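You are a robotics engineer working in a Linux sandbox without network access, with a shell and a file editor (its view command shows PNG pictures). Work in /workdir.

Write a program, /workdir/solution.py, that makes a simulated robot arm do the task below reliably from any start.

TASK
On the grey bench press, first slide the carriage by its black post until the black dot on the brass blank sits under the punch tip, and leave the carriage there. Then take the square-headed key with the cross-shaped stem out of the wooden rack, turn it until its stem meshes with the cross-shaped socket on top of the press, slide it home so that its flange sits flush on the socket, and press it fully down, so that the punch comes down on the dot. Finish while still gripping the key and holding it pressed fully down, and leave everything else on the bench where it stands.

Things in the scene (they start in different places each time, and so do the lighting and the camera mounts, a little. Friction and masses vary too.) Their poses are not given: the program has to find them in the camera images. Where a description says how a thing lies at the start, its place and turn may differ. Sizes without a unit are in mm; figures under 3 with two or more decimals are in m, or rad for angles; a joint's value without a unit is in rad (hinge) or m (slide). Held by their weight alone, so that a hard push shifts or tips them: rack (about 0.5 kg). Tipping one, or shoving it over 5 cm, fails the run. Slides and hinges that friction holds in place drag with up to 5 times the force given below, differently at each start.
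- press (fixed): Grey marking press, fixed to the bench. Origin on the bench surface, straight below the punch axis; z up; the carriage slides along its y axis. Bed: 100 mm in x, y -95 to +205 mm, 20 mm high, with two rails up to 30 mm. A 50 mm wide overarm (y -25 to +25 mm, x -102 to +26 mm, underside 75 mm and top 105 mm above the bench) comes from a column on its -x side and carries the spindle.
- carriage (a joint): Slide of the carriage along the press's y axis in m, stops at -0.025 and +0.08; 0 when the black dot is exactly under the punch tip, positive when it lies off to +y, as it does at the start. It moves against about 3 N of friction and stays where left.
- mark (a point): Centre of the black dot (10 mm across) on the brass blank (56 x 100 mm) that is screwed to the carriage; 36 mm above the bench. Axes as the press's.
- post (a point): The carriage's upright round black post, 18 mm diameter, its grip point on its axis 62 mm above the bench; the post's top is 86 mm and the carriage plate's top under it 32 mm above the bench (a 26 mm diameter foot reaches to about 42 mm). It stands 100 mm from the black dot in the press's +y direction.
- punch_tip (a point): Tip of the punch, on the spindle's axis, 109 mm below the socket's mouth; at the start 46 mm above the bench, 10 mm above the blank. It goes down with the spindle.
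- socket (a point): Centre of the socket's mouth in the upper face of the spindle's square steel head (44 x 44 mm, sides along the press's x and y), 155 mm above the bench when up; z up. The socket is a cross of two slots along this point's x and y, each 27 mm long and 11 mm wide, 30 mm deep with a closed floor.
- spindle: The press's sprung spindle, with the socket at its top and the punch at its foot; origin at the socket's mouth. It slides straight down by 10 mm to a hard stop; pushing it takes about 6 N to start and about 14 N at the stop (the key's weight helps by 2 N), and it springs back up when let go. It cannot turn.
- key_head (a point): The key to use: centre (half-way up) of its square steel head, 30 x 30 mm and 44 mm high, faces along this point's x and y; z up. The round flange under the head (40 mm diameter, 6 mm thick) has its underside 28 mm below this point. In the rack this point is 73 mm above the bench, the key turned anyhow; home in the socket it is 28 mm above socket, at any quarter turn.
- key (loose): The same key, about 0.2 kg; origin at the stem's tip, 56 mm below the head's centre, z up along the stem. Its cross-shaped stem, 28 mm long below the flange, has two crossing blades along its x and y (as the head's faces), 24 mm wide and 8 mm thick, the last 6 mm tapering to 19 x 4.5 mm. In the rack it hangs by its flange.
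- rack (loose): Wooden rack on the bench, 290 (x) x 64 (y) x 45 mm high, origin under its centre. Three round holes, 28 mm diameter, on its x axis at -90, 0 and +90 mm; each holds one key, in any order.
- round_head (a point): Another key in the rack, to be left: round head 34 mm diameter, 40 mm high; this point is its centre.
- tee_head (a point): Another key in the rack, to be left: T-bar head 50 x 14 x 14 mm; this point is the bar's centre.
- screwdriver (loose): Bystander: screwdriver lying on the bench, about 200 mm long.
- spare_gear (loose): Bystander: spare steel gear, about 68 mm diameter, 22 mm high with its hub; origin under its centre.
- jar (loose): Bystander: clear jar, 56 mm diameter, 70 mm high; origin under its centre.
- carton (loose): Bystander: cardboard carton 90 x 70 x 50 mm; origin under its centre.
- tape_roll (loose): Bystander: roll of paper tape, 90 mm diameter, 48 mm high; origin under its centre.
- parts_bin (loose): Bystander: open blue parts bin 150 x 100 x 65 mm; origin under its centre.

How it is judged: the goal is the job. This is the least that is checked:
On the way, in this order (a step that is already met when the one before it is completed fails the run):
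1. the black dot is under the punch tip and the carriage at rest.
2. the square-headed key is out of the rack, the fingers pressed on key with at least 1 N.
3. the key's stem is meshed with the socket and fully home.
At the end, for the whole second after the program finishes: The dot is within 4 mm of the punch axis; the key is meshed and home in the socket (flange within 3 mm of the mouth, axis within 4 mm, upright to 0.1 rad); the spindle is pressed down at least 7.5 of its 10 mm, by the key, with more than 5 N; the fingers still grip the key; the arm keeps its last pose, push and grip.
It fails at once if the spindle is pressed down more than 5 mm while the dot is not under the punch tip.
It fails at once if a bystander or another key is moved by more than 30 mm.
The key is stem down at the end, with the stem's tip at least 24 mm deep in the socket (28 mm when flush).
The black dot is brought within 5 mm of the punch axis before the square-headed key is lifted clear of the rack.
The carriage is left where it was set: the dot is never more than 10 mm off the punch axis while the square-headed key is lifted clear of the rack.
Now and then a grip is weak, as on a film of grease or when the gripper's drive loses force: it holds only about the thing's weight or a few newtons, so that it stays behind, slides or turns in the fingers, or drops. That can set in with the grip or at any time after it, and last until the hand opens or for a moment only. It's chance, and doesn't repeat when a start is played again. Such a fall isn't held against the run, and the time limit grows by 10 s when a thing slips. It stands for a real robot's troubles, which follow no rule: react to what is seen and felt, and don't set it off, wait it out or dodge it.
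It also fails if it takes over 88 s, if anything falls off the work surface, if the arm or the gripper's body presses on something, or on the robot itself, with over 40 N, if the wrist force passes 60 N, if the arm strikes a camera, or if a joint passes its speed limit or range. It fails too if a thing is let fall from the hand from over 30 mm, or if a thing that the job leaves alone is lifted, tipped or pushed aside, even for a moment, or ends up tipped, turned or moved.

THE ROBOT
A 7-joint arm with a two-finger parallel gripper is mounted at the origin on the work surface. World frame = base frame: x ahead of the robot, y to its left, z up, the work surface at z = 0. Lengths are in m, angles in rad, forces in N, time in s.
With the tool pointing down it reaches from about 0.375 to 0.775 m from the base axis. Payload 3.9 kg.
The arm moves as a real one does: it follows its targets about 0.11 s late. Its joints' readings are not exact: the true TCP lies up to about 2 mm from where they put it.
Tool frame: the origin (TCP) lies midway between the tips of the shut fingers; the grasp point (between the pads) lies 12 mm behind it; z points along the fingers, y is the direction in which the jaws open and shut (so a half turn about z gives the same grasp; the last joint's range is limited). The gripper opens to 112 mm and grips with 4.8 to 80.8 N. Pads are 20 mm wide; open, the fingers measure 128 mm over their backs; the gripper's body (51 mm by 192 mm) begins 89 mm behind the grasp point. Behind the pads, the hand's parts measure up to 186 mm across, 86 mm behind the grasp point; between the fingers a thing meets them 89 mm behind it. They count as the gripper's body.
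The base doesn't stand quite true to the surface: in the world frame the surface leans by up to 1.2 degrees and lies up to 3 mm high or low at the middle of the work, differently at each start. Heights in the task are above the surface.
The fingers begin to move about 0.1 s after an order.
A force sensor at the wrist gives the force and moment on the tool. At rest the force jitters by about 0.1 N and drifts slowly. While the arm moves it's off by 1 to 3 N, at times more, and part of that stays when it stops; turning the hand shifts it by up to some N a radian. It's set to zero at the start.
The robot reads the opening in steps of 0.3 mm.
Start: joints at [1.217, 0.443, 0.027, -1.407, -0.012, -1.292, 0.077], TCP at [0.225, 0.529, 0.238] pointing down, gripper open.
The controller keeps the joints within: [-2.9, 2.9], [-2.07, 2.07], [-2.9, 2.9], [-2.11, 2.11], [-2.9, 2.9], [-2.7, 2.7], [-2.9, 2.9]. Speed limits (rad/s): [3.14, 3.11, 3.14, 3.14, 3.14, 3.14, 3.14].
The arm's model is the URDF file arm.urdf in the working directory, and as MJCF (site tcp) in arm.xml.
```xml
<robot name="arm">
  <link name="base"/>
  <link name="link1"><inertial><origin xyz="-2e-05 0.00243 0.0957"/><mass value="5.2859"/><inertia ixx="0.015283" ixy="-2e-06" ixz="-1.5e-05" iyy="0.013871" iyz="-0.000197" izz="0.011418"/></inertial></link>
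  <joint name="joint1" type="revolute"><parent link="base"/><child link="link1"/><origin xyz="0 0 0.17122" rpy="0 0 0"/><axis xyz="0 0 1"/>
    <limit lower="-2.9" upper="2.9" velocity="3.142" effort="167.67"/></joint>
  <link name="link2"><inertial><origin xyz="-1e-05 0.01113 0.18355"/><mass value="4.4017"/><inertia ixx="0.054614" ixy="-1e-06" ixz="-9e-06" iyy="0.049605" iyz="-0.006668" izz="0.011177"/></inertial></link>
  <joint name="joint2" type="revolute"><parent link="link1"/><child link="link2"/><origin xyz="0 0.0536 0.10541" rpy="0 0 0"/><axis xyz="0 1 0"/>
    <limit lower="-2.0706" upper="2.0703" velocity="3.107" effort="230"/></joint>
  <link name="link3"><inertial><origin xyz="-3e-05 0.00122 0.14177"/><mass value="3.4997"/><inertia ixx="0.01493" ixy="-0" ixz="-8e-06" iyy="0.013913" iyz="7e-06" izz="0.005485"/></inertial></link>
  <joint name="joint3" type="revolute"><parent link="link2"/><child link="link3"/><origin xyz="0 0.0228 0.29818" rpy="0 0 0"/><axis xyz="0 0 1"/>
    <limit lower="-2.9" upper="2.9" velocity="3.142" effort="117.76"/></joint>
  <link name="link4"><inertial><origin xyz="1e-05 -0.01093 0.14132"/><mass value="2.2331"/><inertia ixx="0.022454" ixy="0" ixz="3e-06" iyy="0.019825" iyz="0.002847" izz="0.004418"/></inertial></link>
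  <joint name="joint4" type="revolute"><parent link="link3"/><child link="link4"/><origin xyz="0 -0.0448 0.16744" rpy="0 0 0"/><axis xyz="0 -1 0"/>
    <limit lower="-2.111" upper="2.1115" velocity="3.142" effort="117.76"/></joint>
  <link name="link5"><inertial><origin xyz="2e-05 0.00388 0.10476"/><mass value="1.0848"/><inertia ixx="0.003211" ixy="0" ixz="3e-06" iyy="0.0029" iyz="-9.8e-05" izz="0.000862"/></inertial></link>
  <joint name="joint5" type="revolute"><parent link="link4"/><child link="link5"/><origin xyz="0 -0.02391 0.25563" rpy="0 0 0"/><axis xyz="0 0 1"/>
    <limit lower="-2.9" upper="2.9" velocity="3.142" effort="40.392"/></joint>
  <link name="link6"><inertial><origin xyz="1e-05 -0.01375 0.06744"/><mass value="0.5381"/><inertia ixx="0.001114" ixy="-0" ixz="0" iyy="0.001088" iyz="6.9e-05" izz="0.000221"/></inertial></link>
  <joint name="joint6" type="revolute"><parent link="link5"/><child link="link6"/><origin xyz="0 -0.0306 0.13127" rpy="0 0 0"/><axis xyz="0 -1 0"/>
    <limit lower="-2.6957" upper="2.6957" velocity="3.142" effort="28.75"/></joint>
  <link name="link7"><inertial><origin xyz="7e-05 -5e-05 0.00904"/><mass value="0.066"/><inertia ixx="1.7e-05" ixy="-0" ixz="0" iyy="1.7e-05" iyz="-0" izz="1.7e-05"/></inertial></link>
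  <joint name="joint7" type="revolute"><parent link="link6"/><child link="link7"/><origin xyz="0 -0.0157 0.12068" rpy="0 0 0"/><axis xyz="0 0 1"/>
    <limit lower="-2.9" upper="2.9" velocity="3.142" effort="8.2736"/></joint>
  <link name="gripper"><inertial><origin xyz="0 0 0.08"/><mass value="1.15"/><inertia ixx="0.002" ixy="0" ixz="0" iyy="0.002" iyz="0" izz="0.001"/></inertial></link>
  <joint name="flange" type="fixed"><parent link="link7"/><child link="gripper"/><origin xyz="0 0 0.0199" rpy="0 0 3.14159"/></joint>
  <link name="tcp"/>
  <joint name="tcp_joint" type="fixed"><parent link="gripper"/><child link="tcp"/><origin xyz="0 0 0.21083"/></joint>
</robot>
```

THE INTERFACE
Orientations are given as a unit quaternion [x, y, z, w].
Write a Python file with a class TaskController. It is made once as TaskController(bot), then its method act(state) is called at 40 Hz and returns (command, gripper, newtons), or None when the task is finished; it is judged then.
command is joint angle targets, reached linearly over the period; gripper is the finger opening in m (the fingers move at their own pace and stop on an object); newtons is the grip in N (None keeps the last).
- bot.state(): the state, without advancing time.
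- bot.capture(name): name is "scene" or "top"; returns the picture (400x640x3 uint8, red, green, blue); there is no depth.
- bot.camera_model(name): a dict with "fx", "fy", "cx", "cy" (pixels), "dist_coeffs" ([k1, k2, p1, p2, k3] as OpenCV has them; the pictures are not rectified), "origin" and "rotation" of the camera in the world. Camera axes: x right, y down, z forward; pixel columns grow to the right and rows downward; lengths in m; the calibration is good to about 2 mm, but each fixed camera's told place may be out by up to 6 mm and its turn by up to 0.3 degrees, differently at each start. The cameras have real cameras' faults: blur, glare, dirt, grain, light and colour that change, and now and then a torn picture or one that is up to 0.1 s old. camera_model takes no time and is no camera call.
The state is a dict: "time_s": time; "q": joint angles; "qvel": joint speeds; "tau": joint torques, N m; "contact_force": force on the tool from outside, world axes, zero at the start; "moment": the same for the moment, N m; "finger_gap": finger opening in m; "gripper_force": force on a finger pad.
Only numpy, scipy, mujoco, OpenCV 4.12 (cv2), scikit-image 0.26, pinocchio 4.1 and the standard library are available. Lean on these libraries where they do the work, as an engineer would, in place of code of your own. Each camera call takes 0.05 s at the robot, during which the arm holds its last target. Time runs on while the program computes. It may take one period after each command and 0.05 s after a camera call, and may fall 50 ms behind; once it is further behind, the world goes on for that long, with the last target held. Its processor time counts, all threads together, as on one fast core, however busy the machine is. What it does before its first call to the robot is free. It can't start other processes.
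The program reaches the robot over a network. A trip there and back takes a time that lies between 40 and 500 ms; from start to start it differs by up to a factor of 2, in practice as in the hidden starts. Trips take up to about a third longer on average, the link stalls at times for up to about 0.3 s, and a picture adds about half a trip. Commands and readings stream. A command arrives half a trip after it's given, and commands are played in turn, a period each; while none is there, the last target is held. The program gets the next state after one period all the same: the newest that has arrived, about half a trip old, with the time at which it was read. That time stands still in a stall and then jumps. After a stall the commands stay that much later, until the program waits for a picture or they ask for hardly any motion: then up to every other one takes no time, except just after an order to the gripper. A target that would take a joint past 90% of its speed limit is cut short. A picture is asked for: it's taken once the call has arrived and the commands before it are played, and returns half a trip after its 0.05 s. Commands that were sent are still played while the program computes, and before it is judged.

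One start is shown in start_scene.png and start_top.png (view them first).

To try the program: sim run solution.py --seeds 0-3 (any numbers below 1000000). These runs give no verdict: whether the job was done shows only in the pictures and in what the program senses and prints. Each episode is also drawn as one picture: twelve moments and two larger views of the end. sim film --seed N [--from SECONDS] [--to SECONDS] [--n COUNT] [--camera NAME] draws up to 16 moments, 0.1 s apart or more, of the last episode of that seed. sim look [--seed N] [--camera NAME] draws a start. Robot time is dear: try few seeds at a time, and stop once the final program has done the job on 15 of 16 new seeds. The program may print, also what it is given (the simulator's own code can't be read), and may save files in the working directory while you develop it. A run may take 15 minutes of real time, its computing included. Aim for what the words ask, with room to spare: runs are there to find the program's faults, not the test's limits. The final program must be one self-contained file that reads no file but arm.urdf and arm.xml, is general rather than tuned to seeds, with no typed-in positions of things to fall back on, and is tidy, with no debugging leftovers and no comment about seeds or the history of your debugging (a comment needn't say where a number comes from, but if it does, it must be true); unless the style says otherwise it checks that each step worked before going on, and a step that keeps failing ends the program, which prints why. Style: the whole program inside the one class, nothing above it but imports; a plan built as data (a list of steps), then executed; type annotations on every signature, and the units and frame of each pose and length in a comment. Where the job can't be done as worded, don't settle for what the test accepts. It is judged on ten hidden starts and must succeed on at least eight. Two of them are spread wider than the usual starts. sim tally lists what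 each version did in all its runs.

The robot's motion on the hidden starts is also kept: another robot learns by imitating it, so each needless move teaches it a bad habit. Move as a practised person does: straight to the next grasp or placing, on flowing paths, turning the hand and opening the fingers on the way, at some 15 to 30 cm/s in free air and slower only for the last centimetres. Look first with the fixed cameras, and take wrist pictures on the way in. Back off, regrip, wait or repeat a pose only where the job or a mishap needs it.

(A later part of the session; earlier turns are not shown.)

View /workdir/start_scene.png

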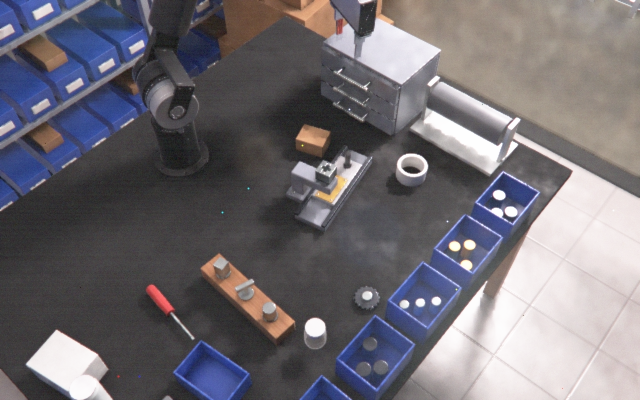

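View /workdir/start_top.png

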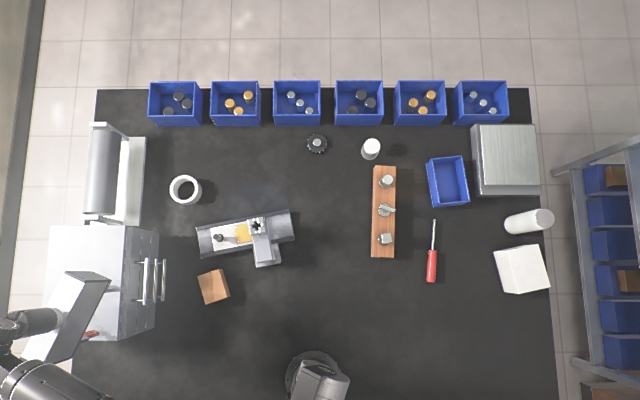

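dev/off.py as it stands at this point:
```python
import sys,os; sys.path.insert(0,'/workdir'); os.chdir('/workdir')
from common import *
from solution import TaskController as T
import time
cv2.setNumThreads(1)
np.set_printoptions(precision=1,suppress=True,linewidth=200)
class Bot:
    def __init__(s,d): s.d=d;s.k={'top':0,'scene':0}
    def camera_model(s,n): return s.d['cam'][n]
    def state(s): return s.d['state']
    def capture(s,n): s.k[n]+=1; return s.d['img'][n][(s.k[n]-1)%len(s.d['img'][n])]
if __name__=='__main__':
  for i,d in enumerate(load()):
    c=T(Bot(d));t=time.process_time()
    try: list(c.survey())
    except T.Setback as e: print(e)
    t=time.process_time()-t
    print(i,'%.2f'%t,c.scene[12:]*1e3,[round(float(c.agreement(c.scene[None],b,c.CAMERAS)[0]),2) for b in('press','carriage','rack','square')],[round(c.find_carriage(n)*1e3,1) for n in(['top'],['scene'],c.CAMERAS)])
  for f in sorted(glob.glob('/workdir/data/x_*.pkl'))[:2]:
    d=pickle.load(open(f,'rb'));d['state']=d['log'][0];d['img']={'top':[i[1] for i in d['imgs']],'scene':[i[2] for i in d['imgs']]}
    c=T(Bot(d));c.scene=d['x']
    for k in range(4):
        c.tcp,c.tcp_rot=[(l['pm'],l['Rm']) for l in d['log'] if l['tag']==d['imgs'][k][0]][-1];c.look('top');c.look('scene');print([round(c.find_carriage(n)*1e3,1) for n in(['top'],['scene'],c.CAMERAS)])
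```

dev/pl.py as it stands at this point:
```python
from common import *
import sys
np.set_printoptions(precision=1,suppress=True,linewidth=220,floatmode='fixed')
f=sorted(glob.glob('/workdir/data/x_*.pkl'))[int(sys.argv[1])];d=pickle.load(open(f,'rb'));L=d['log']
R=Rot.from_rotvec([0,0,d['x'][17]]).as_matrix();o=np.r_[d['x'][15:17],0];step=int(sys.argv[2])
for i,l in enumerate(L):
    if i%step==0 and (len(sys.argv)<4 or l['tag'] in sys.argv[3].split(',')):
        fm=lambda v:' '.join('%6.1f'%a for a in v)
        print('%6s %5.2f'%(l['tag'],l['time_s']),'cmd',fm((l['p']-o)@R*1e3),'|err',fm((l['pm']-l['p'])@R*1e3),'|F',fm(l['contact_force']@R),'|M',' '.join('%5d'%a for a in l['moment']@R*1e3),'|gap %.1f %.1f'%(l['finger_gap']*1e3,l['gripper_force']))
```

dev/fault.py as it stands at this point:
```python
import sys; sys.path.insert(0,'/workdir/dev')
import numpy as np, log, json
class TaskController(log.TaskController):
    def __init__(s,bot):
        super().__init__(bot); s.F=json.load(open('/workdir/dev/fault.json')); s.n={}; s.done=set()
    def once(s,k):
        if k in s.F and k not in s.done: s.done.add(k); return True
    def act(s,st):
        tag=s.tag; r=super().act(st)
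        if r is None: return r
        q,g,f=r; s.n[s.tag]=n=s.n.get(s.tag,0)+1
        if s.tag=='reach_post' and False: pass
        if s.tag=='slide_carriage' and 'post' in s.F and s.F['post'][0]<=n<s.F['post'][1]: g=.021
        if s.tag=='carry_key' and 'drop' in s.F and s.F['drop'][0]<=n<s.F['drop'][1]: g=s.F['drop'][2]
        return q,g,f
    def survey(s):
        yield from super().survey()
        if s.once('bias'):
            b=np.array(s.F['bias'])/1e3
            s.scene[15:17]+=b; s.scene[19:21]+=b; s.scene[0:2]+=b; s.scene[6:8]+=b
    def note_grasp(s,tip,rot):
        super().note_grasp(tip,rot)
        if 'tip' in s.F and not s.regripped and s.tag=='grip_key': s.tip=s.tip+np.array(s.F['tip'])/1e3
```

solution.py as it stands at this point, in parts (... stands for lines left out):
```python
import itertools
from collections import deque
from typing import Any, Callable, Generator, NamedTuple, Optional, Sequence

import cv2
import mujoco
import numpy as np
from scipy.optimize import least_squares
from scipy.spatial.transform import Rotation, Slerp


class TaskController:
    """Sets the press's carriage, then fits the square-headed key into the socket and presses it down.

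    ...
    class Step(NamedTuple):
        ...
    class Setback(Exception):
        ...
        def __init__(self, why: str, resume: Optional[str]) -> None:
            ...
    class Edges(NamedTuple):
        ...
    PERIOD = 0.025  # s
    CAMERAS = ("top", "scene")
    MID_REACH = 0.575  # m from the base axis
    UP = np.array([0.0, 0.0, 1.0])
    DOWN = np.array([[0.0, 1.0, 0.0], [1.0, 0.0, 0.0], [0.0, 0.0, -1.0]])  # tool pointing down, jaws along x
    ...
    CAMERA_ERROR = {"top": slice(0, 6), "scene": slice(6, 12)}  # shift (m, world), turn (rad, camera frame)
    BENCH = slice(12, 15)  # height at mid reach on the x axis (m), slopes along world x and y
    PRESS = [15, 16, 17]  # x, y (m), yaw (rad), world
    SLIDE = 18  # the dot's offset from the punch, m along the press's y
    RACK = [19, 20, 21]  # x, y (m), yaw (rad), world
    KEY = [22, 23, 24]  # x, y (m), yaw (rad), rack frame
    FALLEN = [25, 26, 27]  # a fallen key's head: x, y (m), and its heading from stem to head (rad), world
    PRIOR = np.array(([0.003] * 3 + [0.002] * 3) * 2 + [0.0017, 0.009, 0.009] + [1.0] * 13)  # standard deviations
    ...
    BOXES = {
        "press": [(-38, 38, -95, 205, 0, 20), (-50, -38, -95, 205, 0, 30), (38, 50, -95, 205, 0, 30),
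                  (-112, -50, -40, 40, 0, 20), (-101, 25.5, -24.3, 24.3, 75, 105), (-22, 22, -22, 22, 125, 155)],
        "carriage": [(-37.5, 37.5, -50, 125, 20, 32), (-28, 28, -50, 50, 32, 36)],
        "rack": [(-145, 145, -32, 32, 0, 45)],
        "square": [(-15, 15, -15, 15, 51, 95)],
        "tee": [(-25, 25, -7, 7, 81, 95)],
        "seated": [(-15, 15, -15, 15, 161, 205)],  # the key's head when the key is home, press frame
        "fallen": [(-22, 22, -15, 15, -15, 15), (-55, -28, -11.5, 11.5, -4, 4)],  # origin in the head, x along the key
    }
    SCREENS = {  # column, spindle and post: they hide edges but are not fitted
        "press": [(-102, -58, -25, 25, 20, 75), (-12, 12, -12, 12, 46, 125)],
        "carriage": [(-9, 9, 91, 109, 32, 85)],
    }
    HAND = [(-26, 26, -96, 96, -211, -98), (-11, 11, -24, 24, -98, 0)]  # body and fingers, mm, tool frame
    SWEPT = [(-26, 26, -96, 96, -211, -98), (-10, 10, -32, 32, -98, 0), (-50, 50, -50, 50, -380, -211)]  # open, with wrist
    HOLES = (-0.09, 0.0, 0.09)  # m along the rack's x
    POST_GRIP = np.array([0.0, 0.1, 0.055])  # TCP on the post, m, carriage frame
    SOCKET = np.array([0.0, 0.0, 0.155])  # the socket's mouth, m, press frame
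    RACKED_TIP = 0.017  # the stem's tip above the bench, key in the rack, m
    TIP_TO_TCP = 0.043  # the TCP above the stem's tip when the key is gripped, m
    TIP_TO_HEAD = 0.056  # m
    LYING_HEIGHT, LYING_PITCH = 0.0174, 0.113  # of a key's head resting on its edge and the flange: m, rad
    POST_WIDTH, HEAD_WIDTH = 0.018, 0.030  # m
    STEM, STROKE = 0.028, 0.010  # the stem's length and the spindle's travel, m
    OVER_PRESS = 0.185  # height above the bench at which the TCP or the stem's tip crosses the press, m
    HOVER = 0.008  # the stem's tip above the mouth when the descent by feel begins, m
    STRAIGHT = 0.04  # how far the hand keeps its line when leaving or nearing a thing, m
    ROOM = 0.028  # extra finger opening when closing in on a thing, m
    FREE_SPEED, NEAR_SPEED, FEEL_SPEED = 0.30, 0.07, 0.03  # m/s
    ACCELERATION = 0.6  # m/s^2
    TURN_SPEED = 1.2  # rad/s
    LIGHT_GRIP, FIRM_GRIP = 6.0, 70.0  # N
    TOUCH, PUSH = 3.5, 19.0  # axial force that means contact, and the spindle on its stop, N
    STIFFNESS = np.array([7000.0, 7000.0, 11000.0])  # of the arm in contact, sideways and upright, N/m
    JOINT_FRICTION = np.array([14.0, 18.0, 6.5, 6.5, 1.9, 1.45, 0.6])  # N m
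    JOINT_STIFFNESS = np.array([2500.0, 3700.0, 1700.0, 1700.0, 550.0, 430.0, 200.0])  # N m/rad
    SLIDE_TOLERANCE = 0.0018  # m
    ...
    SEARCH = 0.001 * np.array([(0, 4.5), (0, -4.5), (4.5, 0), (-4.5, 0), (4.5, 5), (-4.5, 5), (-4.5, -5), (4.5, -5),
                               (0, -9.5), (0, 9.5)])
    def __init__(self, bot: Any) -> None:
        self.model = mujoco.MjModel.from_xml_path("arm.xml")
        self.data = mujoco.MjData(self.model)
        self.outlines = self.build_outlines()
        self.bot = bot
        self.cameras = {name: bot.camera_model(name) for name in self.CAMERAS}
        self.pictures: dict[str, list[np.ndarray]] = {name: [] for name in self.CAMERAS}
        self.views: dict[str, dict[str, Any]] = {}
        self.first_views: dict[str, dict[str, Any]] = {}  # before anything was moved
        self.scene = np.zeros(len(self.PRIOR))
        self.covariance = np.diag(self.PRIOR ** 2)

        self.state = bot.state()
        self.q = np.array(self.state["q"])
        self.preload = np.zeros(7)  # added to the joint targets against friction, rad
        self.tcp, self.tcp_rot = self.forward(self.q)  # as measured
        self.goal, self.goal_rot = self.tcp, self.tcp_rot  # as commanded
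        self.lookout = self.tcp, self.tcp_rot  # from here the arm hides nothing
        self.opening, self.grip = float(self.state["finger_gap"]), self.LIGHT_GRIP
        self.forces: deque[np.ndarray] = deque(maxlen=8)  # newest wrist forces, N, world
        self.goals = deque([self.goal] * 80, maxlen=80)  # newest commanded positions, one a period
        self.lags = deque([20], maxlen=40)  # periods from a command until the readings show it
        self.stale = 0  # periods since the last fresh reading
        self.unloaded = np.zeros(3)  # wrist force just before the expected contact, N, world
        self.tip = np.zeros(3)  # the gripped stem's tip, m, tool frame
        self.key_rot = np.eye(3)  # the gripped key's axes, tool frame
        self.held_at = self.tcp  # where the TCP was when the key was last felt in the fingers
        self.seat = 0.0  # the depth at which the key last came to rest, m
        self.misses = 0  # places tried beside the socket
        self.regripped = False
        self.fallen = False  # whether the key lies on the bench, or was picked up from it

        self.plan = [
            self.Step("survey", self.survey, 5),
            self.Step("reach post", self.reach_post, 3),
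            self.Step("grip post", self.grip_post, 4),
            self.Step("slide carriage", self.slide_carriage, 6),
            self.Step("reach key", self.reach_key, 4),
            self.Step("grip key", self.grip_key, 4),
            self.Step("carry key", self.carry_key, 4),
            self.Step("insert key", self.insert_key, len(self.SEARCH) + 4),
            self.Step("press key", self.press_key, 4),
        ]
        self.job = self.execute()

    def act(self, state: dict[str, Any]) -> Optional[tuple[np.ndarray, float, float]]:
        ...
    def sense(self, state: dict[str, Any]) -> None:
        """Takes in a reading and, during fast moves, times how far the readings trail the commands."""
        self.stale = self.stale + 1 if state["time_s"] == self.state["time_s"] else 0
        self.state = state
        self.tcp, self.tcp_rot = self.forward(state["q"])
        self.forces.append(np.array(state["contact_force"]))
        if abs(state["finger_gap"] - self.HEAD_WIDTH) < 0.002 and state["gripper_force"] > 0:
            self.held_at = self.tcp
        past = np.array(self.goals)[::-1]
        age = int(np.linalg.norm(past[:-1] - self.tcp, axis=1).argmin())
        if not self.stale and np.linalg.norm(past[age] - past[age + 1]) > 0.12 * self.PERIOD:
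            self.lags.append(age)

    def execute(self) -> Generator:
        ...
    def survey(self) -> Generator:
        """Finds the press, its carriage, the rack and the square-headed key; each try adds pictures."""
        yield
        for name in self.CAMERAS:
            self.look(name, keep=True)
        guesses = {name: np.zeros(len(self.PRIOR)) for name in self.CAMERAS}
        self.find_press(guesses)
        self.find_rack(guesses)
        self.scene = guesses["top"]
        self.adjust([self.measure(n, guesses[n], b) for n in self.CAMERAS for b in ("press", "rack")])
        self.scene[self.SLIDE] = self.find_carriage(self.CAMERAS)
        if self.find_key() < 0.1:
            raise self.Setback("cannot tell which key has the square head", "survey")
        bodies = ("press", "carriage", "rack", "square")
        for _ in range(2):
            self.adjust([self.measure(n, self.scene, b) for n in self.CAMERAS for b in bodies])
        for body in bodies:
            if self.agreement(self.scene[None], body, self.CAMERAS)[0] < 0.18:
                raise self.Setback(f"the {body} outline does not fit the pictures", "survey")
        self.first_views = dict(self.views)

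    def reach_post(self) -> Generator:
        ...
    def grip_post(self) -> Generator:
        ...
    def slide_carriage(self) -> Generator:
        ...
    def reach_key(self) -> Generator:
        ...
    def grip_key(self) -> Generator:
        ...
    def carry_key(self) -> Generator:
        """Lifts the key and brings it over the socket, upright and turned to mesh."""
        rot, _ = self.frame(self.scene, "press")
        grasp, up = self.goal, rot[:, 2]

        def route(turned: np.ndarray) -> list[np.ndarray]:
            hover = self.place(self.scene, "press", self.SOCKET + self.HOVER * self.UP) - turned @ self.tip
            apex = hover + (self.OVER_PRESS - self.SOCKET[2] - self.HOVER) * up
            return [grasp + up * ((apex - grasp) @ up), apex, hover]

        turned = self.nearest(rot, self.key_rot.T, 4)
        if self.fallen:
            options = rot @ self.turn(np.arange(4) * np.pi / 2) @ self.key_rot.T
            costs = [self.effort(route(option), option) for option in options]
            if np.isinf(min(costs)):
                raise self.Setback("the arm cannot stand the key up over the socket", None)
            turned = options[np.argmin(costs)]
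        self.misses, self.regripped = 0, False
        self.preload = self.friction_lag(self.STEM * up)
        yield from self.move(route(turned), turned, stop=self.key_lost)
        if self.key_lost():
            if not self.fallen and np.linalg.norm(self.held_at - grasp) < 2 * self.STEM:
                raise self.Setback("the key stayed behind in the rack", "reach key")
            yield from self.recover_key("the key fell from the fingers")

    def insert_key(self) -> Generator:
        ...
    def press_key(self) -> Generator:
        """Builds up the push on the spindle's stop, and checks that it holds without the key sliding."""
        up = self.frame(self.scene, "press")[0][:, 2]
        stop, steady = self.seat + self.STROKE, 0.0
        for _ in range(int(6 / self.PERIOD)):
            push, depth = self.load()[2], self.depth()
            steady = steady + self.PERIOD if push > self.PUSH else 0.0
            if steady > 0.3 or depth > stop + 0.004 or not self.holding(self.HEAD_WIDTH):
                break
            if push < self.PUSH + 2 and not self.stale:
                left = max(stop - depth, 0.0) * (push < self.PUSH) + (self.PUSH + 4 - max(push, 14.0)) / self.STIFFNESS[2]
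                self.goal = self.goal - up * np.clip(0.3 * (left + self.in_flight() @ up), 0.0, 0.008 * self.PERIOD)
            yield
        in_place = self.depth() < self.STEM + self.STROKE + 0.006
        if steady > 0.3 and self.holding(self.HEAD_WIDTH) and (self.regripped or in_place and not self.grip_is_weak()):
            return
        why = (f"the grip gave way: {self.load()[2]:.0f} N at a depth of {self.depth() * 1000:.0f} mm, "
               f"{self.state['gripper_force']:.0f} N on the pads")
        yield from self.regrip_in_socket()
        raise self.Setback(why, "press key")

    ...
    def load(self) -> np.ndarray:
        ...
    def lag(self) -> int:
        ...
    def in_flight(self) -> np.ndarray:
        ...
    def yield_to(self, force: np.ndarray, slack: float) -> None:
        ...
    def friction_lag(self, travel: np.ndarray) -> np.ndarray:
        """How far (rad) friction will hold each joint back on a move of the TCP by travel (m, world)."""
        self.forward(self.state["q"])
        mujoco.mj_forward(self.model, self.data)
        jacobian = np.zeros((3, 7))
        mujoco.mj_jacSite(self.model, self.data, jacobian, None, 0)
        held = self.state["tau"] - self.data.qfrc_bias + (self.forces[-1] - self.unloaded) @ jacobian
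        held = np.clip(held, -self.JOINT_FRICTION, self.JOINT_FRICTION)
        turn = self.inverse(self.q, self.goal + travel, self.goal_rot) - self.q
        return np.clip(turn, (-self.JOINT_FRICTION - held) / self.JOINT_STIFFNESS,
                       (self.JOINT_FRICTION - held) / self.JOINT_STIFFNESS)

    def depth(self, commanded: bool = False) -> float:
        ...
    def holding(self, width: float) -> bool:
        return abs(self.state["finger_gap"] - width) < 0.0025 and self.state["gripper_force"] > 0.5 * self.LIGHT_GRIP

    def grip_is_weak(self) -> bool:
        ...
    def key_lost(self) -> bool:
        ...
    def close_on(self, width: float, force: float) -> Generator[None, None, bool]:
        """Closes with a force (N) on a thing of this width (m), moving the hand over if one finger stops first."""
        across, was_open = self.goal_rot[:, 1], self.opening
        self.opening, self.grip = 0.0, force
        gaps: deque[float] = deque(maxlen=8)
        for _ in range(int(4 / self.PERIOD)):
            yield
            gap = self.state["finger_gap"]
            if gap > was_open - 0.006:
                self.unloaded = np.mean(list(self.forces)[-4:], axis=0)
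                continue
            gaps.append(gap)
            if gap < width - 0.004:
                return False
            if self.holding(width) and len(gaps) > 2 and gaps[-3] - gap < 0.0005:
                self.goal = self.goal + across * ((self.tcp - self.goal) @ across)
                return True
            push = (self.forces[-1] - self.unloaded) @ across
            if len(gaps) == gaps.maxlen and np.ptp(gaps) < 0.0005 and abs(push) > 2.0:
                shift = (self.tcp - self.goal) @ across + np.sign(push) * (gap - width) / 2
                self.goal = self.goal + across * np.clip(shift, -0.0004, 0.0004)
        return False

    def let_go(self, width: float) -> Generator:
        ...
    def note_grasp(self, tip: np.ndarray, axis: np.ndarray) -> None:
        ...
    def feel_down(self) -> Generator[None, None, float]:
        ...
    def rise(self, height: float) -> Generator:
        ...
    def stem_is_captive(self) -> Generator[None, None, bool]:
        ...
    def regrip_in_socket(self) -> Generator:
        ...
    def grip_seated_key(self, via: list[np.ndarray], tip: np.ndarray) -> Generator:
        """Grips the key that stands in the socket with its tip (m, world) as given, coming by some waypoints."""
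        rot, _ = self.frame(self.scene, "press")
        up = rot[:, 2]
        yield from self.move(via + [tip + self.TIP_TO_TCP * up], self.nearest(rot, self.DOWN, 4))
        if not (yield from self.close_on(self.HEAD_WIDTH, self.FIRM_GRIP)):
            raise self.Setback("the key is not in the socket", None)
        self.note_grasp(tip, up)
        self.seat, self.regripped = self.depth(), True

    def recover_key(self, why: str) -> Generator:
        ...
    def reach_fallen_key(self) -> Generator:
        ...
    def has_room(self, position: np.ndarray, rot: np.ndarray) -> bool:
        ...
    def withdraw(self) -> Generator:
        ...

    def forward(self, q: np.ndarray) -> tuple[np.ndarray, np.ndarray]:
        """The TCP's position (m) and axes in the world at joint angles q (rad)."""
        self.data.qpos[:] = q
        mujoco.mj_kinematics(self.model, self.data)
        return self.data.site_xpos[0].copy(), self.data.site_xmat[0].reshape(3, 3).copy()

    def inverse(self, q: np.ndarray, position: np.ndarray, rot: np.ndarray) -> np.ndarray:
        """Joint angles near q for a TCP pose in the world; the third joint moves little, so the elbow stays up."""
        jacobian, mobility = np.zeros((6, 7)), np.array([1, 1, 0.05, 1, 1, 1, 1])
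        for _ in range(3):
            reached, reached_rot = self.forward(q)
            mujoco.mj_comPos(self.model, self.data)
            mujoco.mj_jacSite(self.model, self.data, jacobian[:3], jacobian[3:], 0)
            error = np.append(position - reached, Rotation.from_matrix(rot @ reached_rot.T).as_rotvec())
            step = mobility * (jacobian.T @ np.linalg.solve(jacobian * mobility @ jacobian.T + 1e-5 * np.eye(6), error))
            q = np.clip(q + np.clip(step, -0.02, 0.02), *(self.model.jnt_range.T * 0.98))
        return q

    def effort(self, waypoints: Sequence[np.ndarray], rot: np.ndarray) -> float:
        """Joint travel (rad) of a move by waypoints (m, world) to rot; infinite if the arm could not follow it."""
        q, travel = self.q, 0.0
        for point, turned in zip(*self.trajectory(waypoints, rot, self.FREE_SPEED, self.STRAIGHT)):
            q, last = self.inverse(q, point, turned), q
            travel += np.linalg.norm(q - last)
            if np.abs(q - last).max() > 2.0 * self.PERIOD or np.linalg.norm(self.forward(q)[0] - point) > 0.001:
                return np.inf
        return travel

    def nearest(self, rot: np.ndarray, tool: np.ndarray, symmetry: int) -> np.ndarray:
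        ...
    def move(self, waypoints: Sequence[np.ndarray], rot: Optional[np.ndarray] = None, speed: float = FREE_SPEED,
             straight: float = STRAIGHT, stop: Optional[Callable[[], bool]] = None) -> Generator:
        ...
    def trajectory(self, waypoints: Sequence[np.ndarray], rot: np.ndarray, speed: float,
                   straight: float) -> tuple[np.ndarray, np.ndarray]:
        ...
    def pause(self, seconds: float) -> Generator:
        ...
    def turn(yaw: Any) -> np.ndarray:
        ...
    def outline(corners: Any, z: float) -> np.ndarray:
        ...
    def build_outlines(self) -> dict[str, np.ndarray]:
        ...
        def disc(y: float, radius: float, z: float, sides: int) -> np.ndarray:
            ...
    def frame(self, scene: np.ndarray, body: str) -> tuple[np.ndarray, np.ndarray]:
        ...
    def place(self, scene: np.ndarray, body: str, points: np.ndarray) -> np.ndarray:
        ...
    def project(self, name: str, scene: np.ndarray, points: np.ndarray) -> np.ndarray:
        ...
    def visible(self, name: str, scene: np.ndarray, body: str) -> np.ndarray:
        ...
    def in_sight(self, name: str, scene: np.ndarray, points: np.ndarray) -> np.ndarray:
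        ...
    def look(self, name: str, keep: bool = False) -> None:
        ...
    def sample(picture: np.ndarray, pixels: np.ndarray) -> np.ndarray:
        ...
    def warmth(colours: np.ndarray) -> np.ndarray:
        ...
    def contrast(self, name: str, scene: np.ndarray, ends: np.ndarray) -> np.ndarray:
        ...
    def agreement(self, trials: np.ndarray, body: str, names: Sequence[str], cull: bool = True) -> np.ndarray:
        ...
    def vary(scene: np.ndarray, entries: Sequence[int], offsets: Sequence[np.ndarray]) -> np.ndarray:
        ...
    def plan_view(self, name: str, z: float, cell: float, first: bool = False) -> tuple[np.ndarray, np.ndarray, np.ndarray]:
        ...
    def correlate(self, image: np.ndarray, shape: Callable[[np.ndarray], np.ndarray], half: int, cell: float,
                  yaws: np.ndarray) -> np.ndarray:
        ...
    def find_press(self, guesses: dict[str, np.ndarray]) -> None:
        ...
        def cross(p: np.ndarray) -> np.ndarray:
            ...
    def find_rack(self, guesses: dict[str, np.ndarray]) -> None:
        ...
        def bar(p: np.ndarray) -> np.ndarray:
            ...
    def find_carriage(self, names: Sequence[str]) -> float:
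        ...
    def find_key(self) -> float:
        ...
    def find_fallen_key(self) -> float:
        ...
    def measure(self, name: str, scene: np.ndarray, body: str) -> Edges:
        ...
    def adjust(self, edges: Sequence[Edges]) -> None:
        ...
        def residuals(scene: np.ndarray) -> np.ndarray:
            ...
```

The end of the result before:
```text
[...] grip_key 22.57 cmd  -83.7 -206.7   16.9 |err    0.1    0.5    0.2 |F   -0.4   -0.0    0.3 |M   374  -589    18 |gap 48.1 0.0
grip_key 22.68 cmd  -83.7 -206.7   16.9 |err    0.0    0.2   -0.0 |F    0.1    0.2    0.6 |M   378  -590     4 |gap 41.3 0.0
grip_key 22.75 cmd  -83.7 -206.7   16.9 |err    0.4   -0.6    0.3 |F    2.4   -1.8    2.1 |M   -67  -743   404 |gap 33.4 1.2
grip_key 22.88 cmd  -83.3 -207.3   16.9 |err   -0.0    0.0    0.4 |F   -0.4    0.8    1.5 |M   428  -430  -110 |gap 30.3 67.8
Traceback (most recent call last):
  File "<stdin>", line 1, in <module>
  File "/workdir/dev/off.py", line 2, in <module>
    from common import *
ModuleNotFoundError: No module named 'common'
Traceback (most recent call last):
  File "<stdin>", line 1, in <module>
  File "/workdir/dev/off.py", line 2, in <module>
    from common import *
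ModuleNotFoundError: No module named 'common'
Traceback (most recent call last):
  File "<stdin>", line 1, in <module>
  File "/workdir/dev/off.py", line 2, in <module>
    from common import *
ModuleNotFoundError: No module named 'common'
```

```bash
cd /workdir/dev; cat > fp.py <<'E'
from off import *
from scipy.optimize import minimize
for f in sorted(glob.glob('/workdir/data/x_*.pkl'))[-7:]:
    d=pickle.load(open(f,'rb'));d['state']=d['log'][0]
    ims=d['imgs'][:2]+[i for i in d['imgs'] if i[0]=='carry_key'][:2]
    d['img']={n:[i[2] for i in ims if i[1]==n] for n in('top','scene')}
    c=T(Bot(d));list(c.survey());c.scene[18]=0;c.look('top');c.look('scene');c.find_fallen_key();x0=c.scene.copy()
    def F(p):
        x=x0.copy();x[25:]+=p[:3]*[.001,.001,.02];c.LYING_HEIGHT=.0174+p[3]*.001;c.LYING_PITCH=.113+p[4]*.03
        return -c.agreement(x[None],'fallen',c.CAMERAS)[0]
    r=minimize(F,np.zeros(5),method='Nelder-Mead',options=dict(initial_simplex=np.vstack([np.zeros(5),-np.eye(5)]),xatol=.05))
    print(r.x*[1,1,1.1,1,1.7],round(-r.fun,2),round(-F(np.zeros(5)),2))
    L=d['log'];R=Rot.from_rotvec([0,0,d['x'][17]]).as_matrix();P=L[-1]
    if P['tag']=='press_key':
        print('   final z',P['Rm'][:,2]@R*100,'F',(P['contact_force']-P['un'])@R,'M',P['moment']@R, 'err',(P['pm']-P['p'])@R*1e3)
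E
python fp.py; python pl.py -3 5 insert_key | sed -n '1,16p;44,70p'| cut -c1-140
```

```text
[-0.3  0.3  0.6 -1.   0.9] 0.47 0.46
[-0.2 -0.3 -0.4  0.1  1.4] 0.46 0.45
[-0.3  0.4  0.5 -1.4 -0.4] 0.49 0.48
[ 1.2  1.1 -0.9  3.9 -9.9] 0.38 0.36
[-0.2  0.3  0.2 -0.2 -0.5] 0.46 0.46
   final z [ -0.4  97.3 -23. ] F [-0.7 -3.  23.3] M [3.1 0.3 0.3] err [ 0.4 -0.   4.5]
[-0.1  0.3  0.5 -0.7 -1.9] 0.5 0.49
   final z [  0.3  83.1 -55.7] F [ 0.5 -6.3 20.3] M [1.4 0.3 0. ] err [0.1 0.9 5.3]
[-0.2 -0.2 -0.2 -0.6  0.5] 0.5 0.49
   final z [ -0.3  84.5 -53.4] F [-10.9 -12.9  32.3] M [2.8 2.1 2.3] err [0.6 0.9 5. ]
insert_key 26.45 cmd    2.7    4.8  218.9 |err   -0.9   -6.7   18.4 |F    0.1   -3.3   -5.1 |M -1603   -17    25 |gap 29.7 70.0
insert_key 26.57 cmd    2.7    4.8  215.5 |err    0.6   -1.0   15.8 |F    0.5   -2.1   -5.5 |M -1596   -25    -2 |gap 29.7 70.0
insert_key 26.71 cmd    2.6    4.8  213.3 |err    0.5    0.2    8.9 |F    0.9   -4.0   -6.0 |M -1703   -10    21 |gap 29.7 70.0
insert_key 26.83 cmd    2.6    4.8  212.7 |err    0.3    0.3    6.7 |F   -0.1   -3.3   -5.5 |M -1641   -10    24 |gap 29.7 70.0
insert_key 26.89 cmd    2.6    4.8  212.2 |err    0.4    0.3    6.8 |F    0.1   -3.3   -5.1 |M -1612   -18    23 |gap 29.7 70.0
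insert_key 27.06 cmd    2.6    4.8  211.6 |err    0.5    0.3    3.7 |F    0.0   -3.4   -5.3 |M -1656    -6    24 |gap 29.7 70.0
insert_key 27.20 cmd    2.6    4.8  208.5 |err    0.5    0.4    4.8 |F    0.2   -3.4   -5.4 |M -1655   -14    20 |gap 29.7 70.0
insert_key 27.32 cmd    2.6    4.8  206.5 |err    0.6    0.4    6.2 |F    0.4   -3.4   -5.4 |M -1644   -16    25 |gap 29.7 70.0
insert_key 27.45 cmd    2.6    4.8  205.7 |err    0.5    0.7    6.5 |F    0.4   -4.8    1.3 |M  -385   -30    -2 |gap 29.7 70.0
insert_key 27.56 cmd    2.6    4.8  205.5 |err    0.3    1.0    5.2 |F    1.1   -5.0    2.3 |M   -99  -129  -201 |gap 29.7 70.0
insert_key 27.70 cmd    2.6    4.8  205.4 |err    0.3    1.1    3.2 |F    0.9   -5.5    3.3 |M   153   -88  -118 |gap 29.7 70.0
insert_key 27.83 cmd    2.6    4.7  205.4 |err    0.3    1.2    2.7 |F    0.9   -5.7    4.0 |M   228   -65   -90 |gap 29.7 70.0
insert_key 27.95 cmd    2.6    4.7  205.4 |err    0.3    1.2    2.6 |F    0.7   -5.4    4.2 |M   266   -65   -70 |gap 29.7 70.0
insert_key 28.07 cmd    2.6    4.7  205.4 |err    0.3    1.2    2.6 |F    0.6   -5.6    3.9 |M   263   -58   -54 |gap 29.7 70.0
insert_key 28.18 cmd    2.6    4.7  205.4 |err    0.3    1.2    2.6 |F    0.3   -5.5    4.1 |M   264   -60   -76 |gap 29.7 70.0
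insert_key 28.33 cmd    2.6    4.6  205.4 |err    0.3    1.3    2.5 |F    0.8   -5.5    4.1 |M   268   -57   -77 |gap 29.7 70.0
insert_key 31.82 cmd    2.7    2.7  217.1 |err    0.1    7.0    0.4 |F    0.2   -3.7   -5.7 |M -1630   -19    22 |gap 29.7 70.0
insert_key 31.96 cmd    2.7    0.4  216.6 |err   -0.6    9.5    1.8 |F    0.4   -3.5   -5.6 |M -1645   -28    12 |gap 29.7 70.0
insert_key 32.05 cmd    2.7    0.3  215.9 |err   -1.3    9.0    3.0 |F    0.5   -2.8   -5.7 |M -1627   -24    41 |gap 29.7 70.0
insert_key 32.20 cmd    2.6    0.3  212.5 |err   -0.5    4.3    7.3 |F    0.5   -3.7   -5.2 |M -1640   -21    17 |gap 29.7 70.0
insert_key 32.33 cmd    2.6    0.3  210.3 |err    0.1    1.8    9.2 |F    0.6   -3.5   -5.2 |M -1594   -18    12 |gap 29.7 70.0
insert_key 32.45 cmd    2.6    0.3  209.5 |err   -0.3    0.8    6.3 |F    0.8   -3.4   -5.9 |M -1643   -17    26 |gap 29.7 70.0
insert_key 32.57 cmd    2.6    0.3  207.1 |err   -0.7    0.3    5.4 |F    0.5   -3.2   -4.8 |M -1677   -18    22 |gap 29.7 70.0
insert_key 32.69 cmd    2.5    0.3  205.0 |err   -0.8    0.2    6.1 |F    0.0   -3.2   -5.3 |M -1652   -21    25 |gap 29.7 70.0
insert_key 32.83 cmd    2.5    0.3  203.2 |err   -0.3   -0.0    5.8 |F    0.2   -3.3   -5.2 |M -1632   -19    14 |gap 29.7 70.0
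insert_key 32.96 cmd    2.5    0.3  200.8 |err   -0.2   -0.1    5.5 |F   -1.0   -3.6   -4.2 |M -1396    84   257 |gap 29.7 70.0
insert_key 33.08 cmd    2.4    0.3  198.0 |err   -0.2   -0.2    6.3 |F   -2.5   -3.4   -4.5 |M -1529   237   597 |gap 29.7 70.0
insert_key 33.20 cmd    2.2    0.3  194.2 |err   -0.0   -0.2    8.2 |F   -3.4   -2.8   -4.5 |M -1457   371   889 |gap 29.7 70.0
insert_key 33.32 cmd    2.0    0.3  190.5 |err    0.2   -0.2    9.6 |F   -5.3   -3.5   -4.3 |M -1377   518  1220 |gap 29.7 70.0
insert_key 33.45 cmd    1.8    0.3  186.7 |err    0.3   -0.3    9.7 |F   -6.1   -3.9   -4.1 |M -1351   582  1393 |gap 29.7 70.0
insert_key 33.58 cmd    1.6    0.3  183.0 |err    0.5   -0.3    9.8 |F   -6.0   -3.7   -3.9 |M -1331   605  1464 |gap 29.7 70.0
insert_key 33.71 cmd    1.5    0.3  179.2 |err    0.5   -0.3    9.4 |F   -5.2   -3.0   -4.8 |M -1381   516  1280 |gap 29.7 70.0
insert_key 33.83 cmd    1.3    0.3  175.5 |err    0.6   -0.2    9.7 |F   -5.2   -3.5   -4.3 |M -1391   494  1204 |gap 29.7 70.0
insert_key 33.94 cmd    1.3    0.3  173.0 |err    0.6   -0.1    9.6 |F   -3.2   -4.9    2.8 |M  -112   392   846 |gap 29.7 70.0
insert_key 34.06 cmd    1.2    0.2  172.3 |err    0.6   -0.1    7.4 |F   -2.7   -3.8    5.0 |M   424   379   706 |gap 29.7 70.0
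```

```bash
cd /workdir; python - <<'E'
s=open('solution.py').read()
def rep(a,b,n=1):
    global s
    assert s.count(a)>=1,a
    s=s.replace(a,b)
rep('''        across, was_open = self.goal_rot[:, 1], self.opening
''','''        across, seen_open = self.goal_rot[:, 1], False
''')
rep('''            if gap > was_open - 0.006:
''','''            seen_open = seen_open or gap > width + 0.004
            if not seen_open or gap > width + 0.022:
''')
rep('''self.state["gripper_force"] > 0.5 * self.LIGHT_GRIP''','''self.state["gripper_force"] > 0.5''')
rep('''        if abs(state["finger_gap"] - self.HEAD_WIDTH) < 0.002 and state["gripper_force"] > 0:''','''        if self.holding(self.HEAD_WIDTH):''')
rep('''            if steady > 0.3 or depth > stop + 0.004 or not self.holding(self.HEAD_WIDTH):
''','''            if steady > 0.3 or depth > stop + 0.004 or self.grip_is_weak():
''')
rep('''        in_place = self.depth() < self.STEM + self.STROKE + 0.006
        if steady > 0.3 and self.holding(self.HEAD_WIDTH) and (self.regripped or in_place and not self.grip_is_weak()):
''','''        if steady > 0.3 and self.holding(self.HEAD_WIDTH) and not self.grip_is_weak():
''')
rep("self.misses, self.regripped = 0, False","self.misses = 0")
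rep("self.seat, self.regripped = self.depth(), True","self.seat = self.depth()")
rep("        self.regripped = False\n","")
rep("if self.find_key() < 0.1:","if self.find_key() < 0.12 / len(self.pictures[\"top\"]):")
rep("self.model.jnt_range.T * 0.98","self.model.jnt_range.T * 0.992")
open('solution.py','w').write(s)
E
sed -i 's/ and not s.regripped//' dev/fault.py
cd dev; cat > rc.py <<'E'
from off import *
D=load();c=T(Bot(D[0]))
for z in(.06,.16,.23):
  o=[]
  for r in list(np.arange(.33,.43,.01))+[.74,.76,.78,.8,.82]:
    q=c.q
    g=np.array([r*np.cos(-.4),r*np.sin(-.4),z]);g0=np.array([.55,0,.2])
    for p in list(np.linspace(c.goal,g0,60))+list(np.linspace(g0,g,60))+[g]*10:q=c.inverse(q,p,c.goal_rot)
    p,R=c.forward(q);o.append('%.2f:%.1f/%.0f'%(r,np.linalg.norm(p-g)*1e3,np.linalg.norm(R[:2,2])*1e3))
  print(z,' '.join(o))
rng=np.random.default_rng(0)
def degrade(im,mode):
    f=im.astype(np.float32)
    if mode=='blur': f=cv2.GaussianBlur(f,(0,0),1.5)+rng.normal(0,6,f.shape)
    if mode=='veil': f=f*.35+150+rng.normal(0,8,f.shape)
    if mode=='dark': f=f*.35+rng.normal(0,6,f.shape)
    if mode=='hot': f=f*1.7
    if mode=='tear': k=rng.integers(170,260);f[k:]=np.roll(f[k:],5,1)
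    return np.clip(f,0,255).astype(np.uint8)
def run(d):
    c=T(Bot(d))
    for k in range(5):
        try: list(c.survey());return c,k
        except T.Setback as e: pass
    return c,9
for i in(1,5,8,10,12,14):
    d=D[i];x=run(d)[0].scene;out=[]
    for mt,ms in(('blur','blur'),('veil','dark'),('hot','hot'),('dark','veil'),('tear',''),('','tear')):
        e=dict(d,img={n:[degrade(d['img'][n][k%2],m if(m!='tear' or k==0) else '') for k in range(5)] for n,m in(('top',mt),('scene',ms))})
        c,k=run(e);y=c.scene
        ds=(c.place(y,'press',c.SOCKET)-c.place(x,'press',c.SOCKET))*1e3;dk=(c.place(y,'square',.07*c.UP)-c.place(x,'square',.07*c.UP))*1e3
        out.append('%s/%s k%d s%.1f rel%.1f c%.1f'%(mt,ms,k,np.linalg.norm(ds),np.linalg.norm((ds-dk)[:2]),(y[18]-x[18])*1e3))
    print(i,' | '.join(out))
E
OMP_NUM_THREADS=1 OPENBLAS_NUM_THREADS=1 python rc.py; python - <<'E'
import pickle,glob,numpy as np
for f in sorted(glob.glob('/workdir/data/x_*.pkl'))[2:]:
    x=pickle.load(open(f,'rb'))['x'];print(round(np.hypot(x[19]+x[22]*np.cos(x[21]),x[20]+x[22]*np.sin(x[21])),3),end=' ')
E
```

```text
0.06 0.33:128.6/182 0.34:113.0/160 0.35:97.4/138 0.36:81.8/116 0.37:66.1/94 0.38:50.3/72 0.39:34.3/49 0.40:18.0/26 0.41:1.4/2 0.42:0.0/1 0.74:0.0/1 0.76:0.0/1 0.78:0.0/1 0.80:0.0/1 0.82:0.0/1
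0.16 0.33:46.2/70 0.34:32.6/49 0.35:18.6/28 0.36:4.3/6 0.37:0.0/1 0.38:0.0/1 0.39:0.0/1 0.40:0.0/1 0.41:0.0/1 0.42:0.0/1 0.74:0.0/1 0.76:0.0/1 0.78:0.0/1 0.80:0.0/1 0.82:0.0/1
0.23 0.33:0.0/1 0.34:0.0/1 0.35:0.0/1 0.36:0.0/1 0.37:0.0/1 0.38:0.0/1 0.39:0.0/1 0.40:0.0/1 0.41:0.0/1 0.42:0.0/1 0.74:0.0/1 0.76:0.0/1 0.78:0.0/1 0.80:13.3/36 0.82:22.7/160
1 blur/blur k1 s0.8 rel0.5 c0.3 | veil/dark k0 s1.1 rel0.7 c-0.2 | hot/hot k0 s1.8 rel1.5 c-2.0 | dark/veil k0 s1.1 rel0.6 c-0.1 | tear/ k0 s0.0 rel0.0 c-0.0 | /tear k0 s6.6 rel7.3 c-0.3
5 blur/blur k1 s0.7 rel0.3 c0.8 | veil/dark k0 s0.4 rel0.4 c-0.0 | hot/hot k0 s3.5 rel1.4 c-0.5 | dark/veil k1 s0.3 rel0.1 c-0.1 | tear/ k0 s0.1 rel0.0 c0.0 | /tear k1 s2.1 rel0.8 c0.3
8 blur/blur k0 s1.8 rel0.7 c-0.9 | veil/dark k1 s0.5 rel0.3 c-0.2 | hot/hot k1 s2.1 rel0.5 c0.3 | dark/veil k0 s0.6 rel0.4 c-0.1 | tear/ k0 s1.4 rel0.4 c-0.3 | /tear k0 s7.5 rel13.1 c-1.8
10 blur/blur k1 s0.3 rel0.4 c-0.4 | veil/dark k1 s0.5 rel0.2 c-0.1 | hot/hot k0 s2.4 rel1.0 c-0.8 | dark/veil k1 s0.2 rel0.1 c-0.0 | tear/ k1 s0.9 rel0.6 c0.2 | /tear k1 s0.7 rel0.7 c0.0
12 blur/blur k1 s1.2 rel0.4 c-0.4 | veil/dark k1 s0.4 rel0.2 c0.3 | hot/hot k0 s2.5 rel0.9 c-0.2 | dark/veil k1 s0.3 rel0.1 c0.0 | tear/ k0 s8.2 rel0.3 c0.1 | /tear k0 s5.2 rel0.1 c0.1
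14 blur/blur k0 s0.7 rel0.3 c0.6 | veil/dark k0 s0.7 rel0.5 c0.5 | hot/hot k1 s3.0 rel1.1 c-0.3 | dark/veil k0 s0.9 rel0.7 c-0.5 | tear/ k0 s0.2 rel0.1 c0.0 | /tear k0 s6.2 rel0.9 c0.4
0.541 0.577 0.675 0.591 0.541 0.591 0.577 0.591 0.565 0.526 0.529 0.537 0.702 0.455 0.469 0.492 0.507 0.568 0.665 0.507 0.568 0.492
```

```bash
cd /workdir; python - <<'E'
s=open('solution.py').read()
i=s.index("    def inverse(self");j=s.index("    def effort(self")
s=s[:i]+'''    def inverse(self, q: np.ndarray, position: np.ndarray, rot: np.ndarray) -> np.ndarray:
        """Joint angles (rad) one period on from q toward a TCP pose (m, world).

        The third joint is held, so the elbow stays up. Near the base, where the elbow meets its
        limit, the position is kept and the hand leans a little.
        """
        used, jacobian, weight = [0, 1, 3, 4, 5, 6], np.zeros((6, 7)), np.array([1, 1, 1, 0.02, 0.02, 0.02])
        low, high = np.clip(q + [[-0.06], [0.06]], *(0.99 * self.model.jnt_range.T))[:, used]
        q = q.copy()
        for _ in range(2):
            reached, reached_rot = self.forward(q)
            mujoco.mj_comPos(self.model, self.data)
            mujoco.mj_jacSite(self.model, self.data, jacobian[:3], jacobian[3:], 0)
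            error = np.append(position - reached, Rotation.from_matrix(rot @ reached_rot.T).as_rotvec())
            q[used] += lsq_linear(weight[:, None] * jacobian[:, used], weight * error, (low - q[used], high - q[used]), "bvls").x
        return q

'''+s[j:]
s=s.replace("from scipy.optimize import least_squares","from scipy.optimize import least_squares, lsq_linear")
s=s.replace('''            if np.abs(q - last).max() > 2.0 * self.PERIOD or np.linalg.norm(self.forward(q)[0] - point) > 0.001:
                return np.inf
        return travel
''','''            if np.abs(q - last).max() > 2.0 * self.PERIOD or np.linalg.norm(self.forward(q)[0] - point) > 0.001:
                return np.inf
        return travel if np.abs(self.forward(q)[1] - rot).max() < 0.01 else np.inf
''')
s=s.replace('''        turn = self.inverse(self.q, self.goal + travel, self.goal_rot) - self.q
''','''        turn = self.inverse(self.q, self.goal + travel * min(1.0, 0.015 / np.linalg.norm(travel)), self.goal_rot) - self.q
''')
open('solution.py','w').write(s)
E
cd dev; sed -i '/^rng=/,$d' rc.py; cat >> rc.py <<'E'
t=time.process_time()
for i in range(200): c.inverse(c.q,c.goal+.003,c.goal_rot)
print((time.process_time()-t)/200)
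pairs=[(d['img'][n][0],im) for d in D for n in('top','scene') for im in d['img'][n][1:]]
for f in sorted(glob.glob('/workdir/data/x_*.pkl'))[2:]:
    I=pickle.load(open(f,'rb'))['imgs']
    for n in('top','scene'):
        J=[i[2] for i in I if i[1]==n];pairs+=[(J[0],j) for j in J[1:]]
print(len(pairs));k=0
for a,b in pairs:
    A,B=[cv2.GaussianBlur(v.mean(2).astype(np.float32),(0,0),1) for v in(a,b)]
    A,B=[np.diff(v,axis=1) for v in(A,B)]
    sc=np.array([(A*np.roll(B,s,1)).reshape(25,16,-1).sum((1,2)) for s in range(-30,31)])
    sh=sc.argmax(0)-30
    if (sh!=0).sum()>1: print(sh);save('t%d'%k,np.hstack([a,b]));k+=1
E
OMP_NUM_THREADS=1 OPENBLAS_NUM_THREADS=1 python rc.py
```

```text
0.06 0.33:0.3/247 0.34:0.3/217 0.35:0.2/187 0.36:0.2/158 0.37:0.2/129 0.38:0.1/100 0.39:0.1/72 0.40:0.1/44 0.41:0.0/17 0.42:0.0/1 0.74:0.0/1 0.76:0.0/1 0.78:0.0/1 0.80:0.0/1 0.82:0.0/1
0.16 0.33:0.2/109 0.34:0.1/80 0.35:0.1/51 0.36:0.0/23 0.37:0.0/1 0.38:0.0/1 0.39:0.0/1 0.40:0.0/1 0.41:0.0/1 0.42:0.0/1 0.74:0.0/1 0.76:0.0/1 0.78:0.0/1 0.80:0.0/1 0.82:0.0/1
0.23 0.33:0.0/1 0.34:0.0/1 0.35:0.0/1 0.36:0.0/1 0.37:0.0/1 0.38:0.0/1 0.39:0.0/1 0.40:0.0/1 0.41:0.0/1 0.42:0.0/1 0.74:0.0/1 0.76:0.0/1 0.78:0.0/1 0.80:0.0/9 0.82:1.6/61
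0.0008120807649999984
165
[ 2  0  0 -2  0  0  0  0  0  0  0  0  0  0  0  0  0  0  0  0  0  0  0  0  0]
[ 0  0  0  0  0  0  0  0  0  0  0  0  0  0  0  0  0  0  0  0  0  0  0 -1 -1]
[ 0  0  0  0  0  0  0  0  0  0  0  0  0  0  0  0  0  0  0  0  0  0  0 -1 -1]
[ 0  0  0  0  0  0  0  0  0  0  0  0  0  0  0  0  0  0  0  0  0  0  0 -1 -1]
[ 0  0  0  0  0  0  0  0  0  0  0  0  0  0  0  0  0  0  0  0  0  0  0 -1 -1]
[ 1 -1  0  0  0  0  0  0  0  0  0  0  0  0  0  0  0  0  0  0  0  0  0 -1 -1]
[ 0  0  0  0  0  0  0  0  0  0  0  0  0  0  0  0  0  0  0  0  0  0 -1  0 -1]
[ 0  0  0  0  0  0  0  0  0  0  0  0  0  0  0  0  0  0  0  0  0  0 -1  0 -1]
[ 0  0  0  0  0  0  0  0  0  0  0  0  0  0  0  0  0  0  0  0  0  0 -1 -1 -1]
[ 0  0  0  0  0  0  0  0  0  0  0  0  0  0  0  0  0  0  0  0  0  0 -1 -1 -1]
[ 0  0  0  0  0  0  0  0  0  0  0  0  0  0  0  0  0  0  0  0  0  0 -1 -1 -1]
[ 0  0  0  0  0  0  0  0  0  0  0  0  0  0  0  0  0  0  0  0  0  0 -1  0 -1]
[ 1  0  0  0  0  0  0  0  0  0  0  0  0  0  0  0  0  0  0  0  0  0  0  0 -1]
[ 0  0  0  0  0  0  0  0  0  0  0  0  0  0  0  0  0  0  0  0  0 -1 -1  0 -1]
[ 0  0  0  0  0  0  0  0  0  0  0  0  0  0  0  0  0  0  0 -1 -1 -1  0 -1 -1]
```

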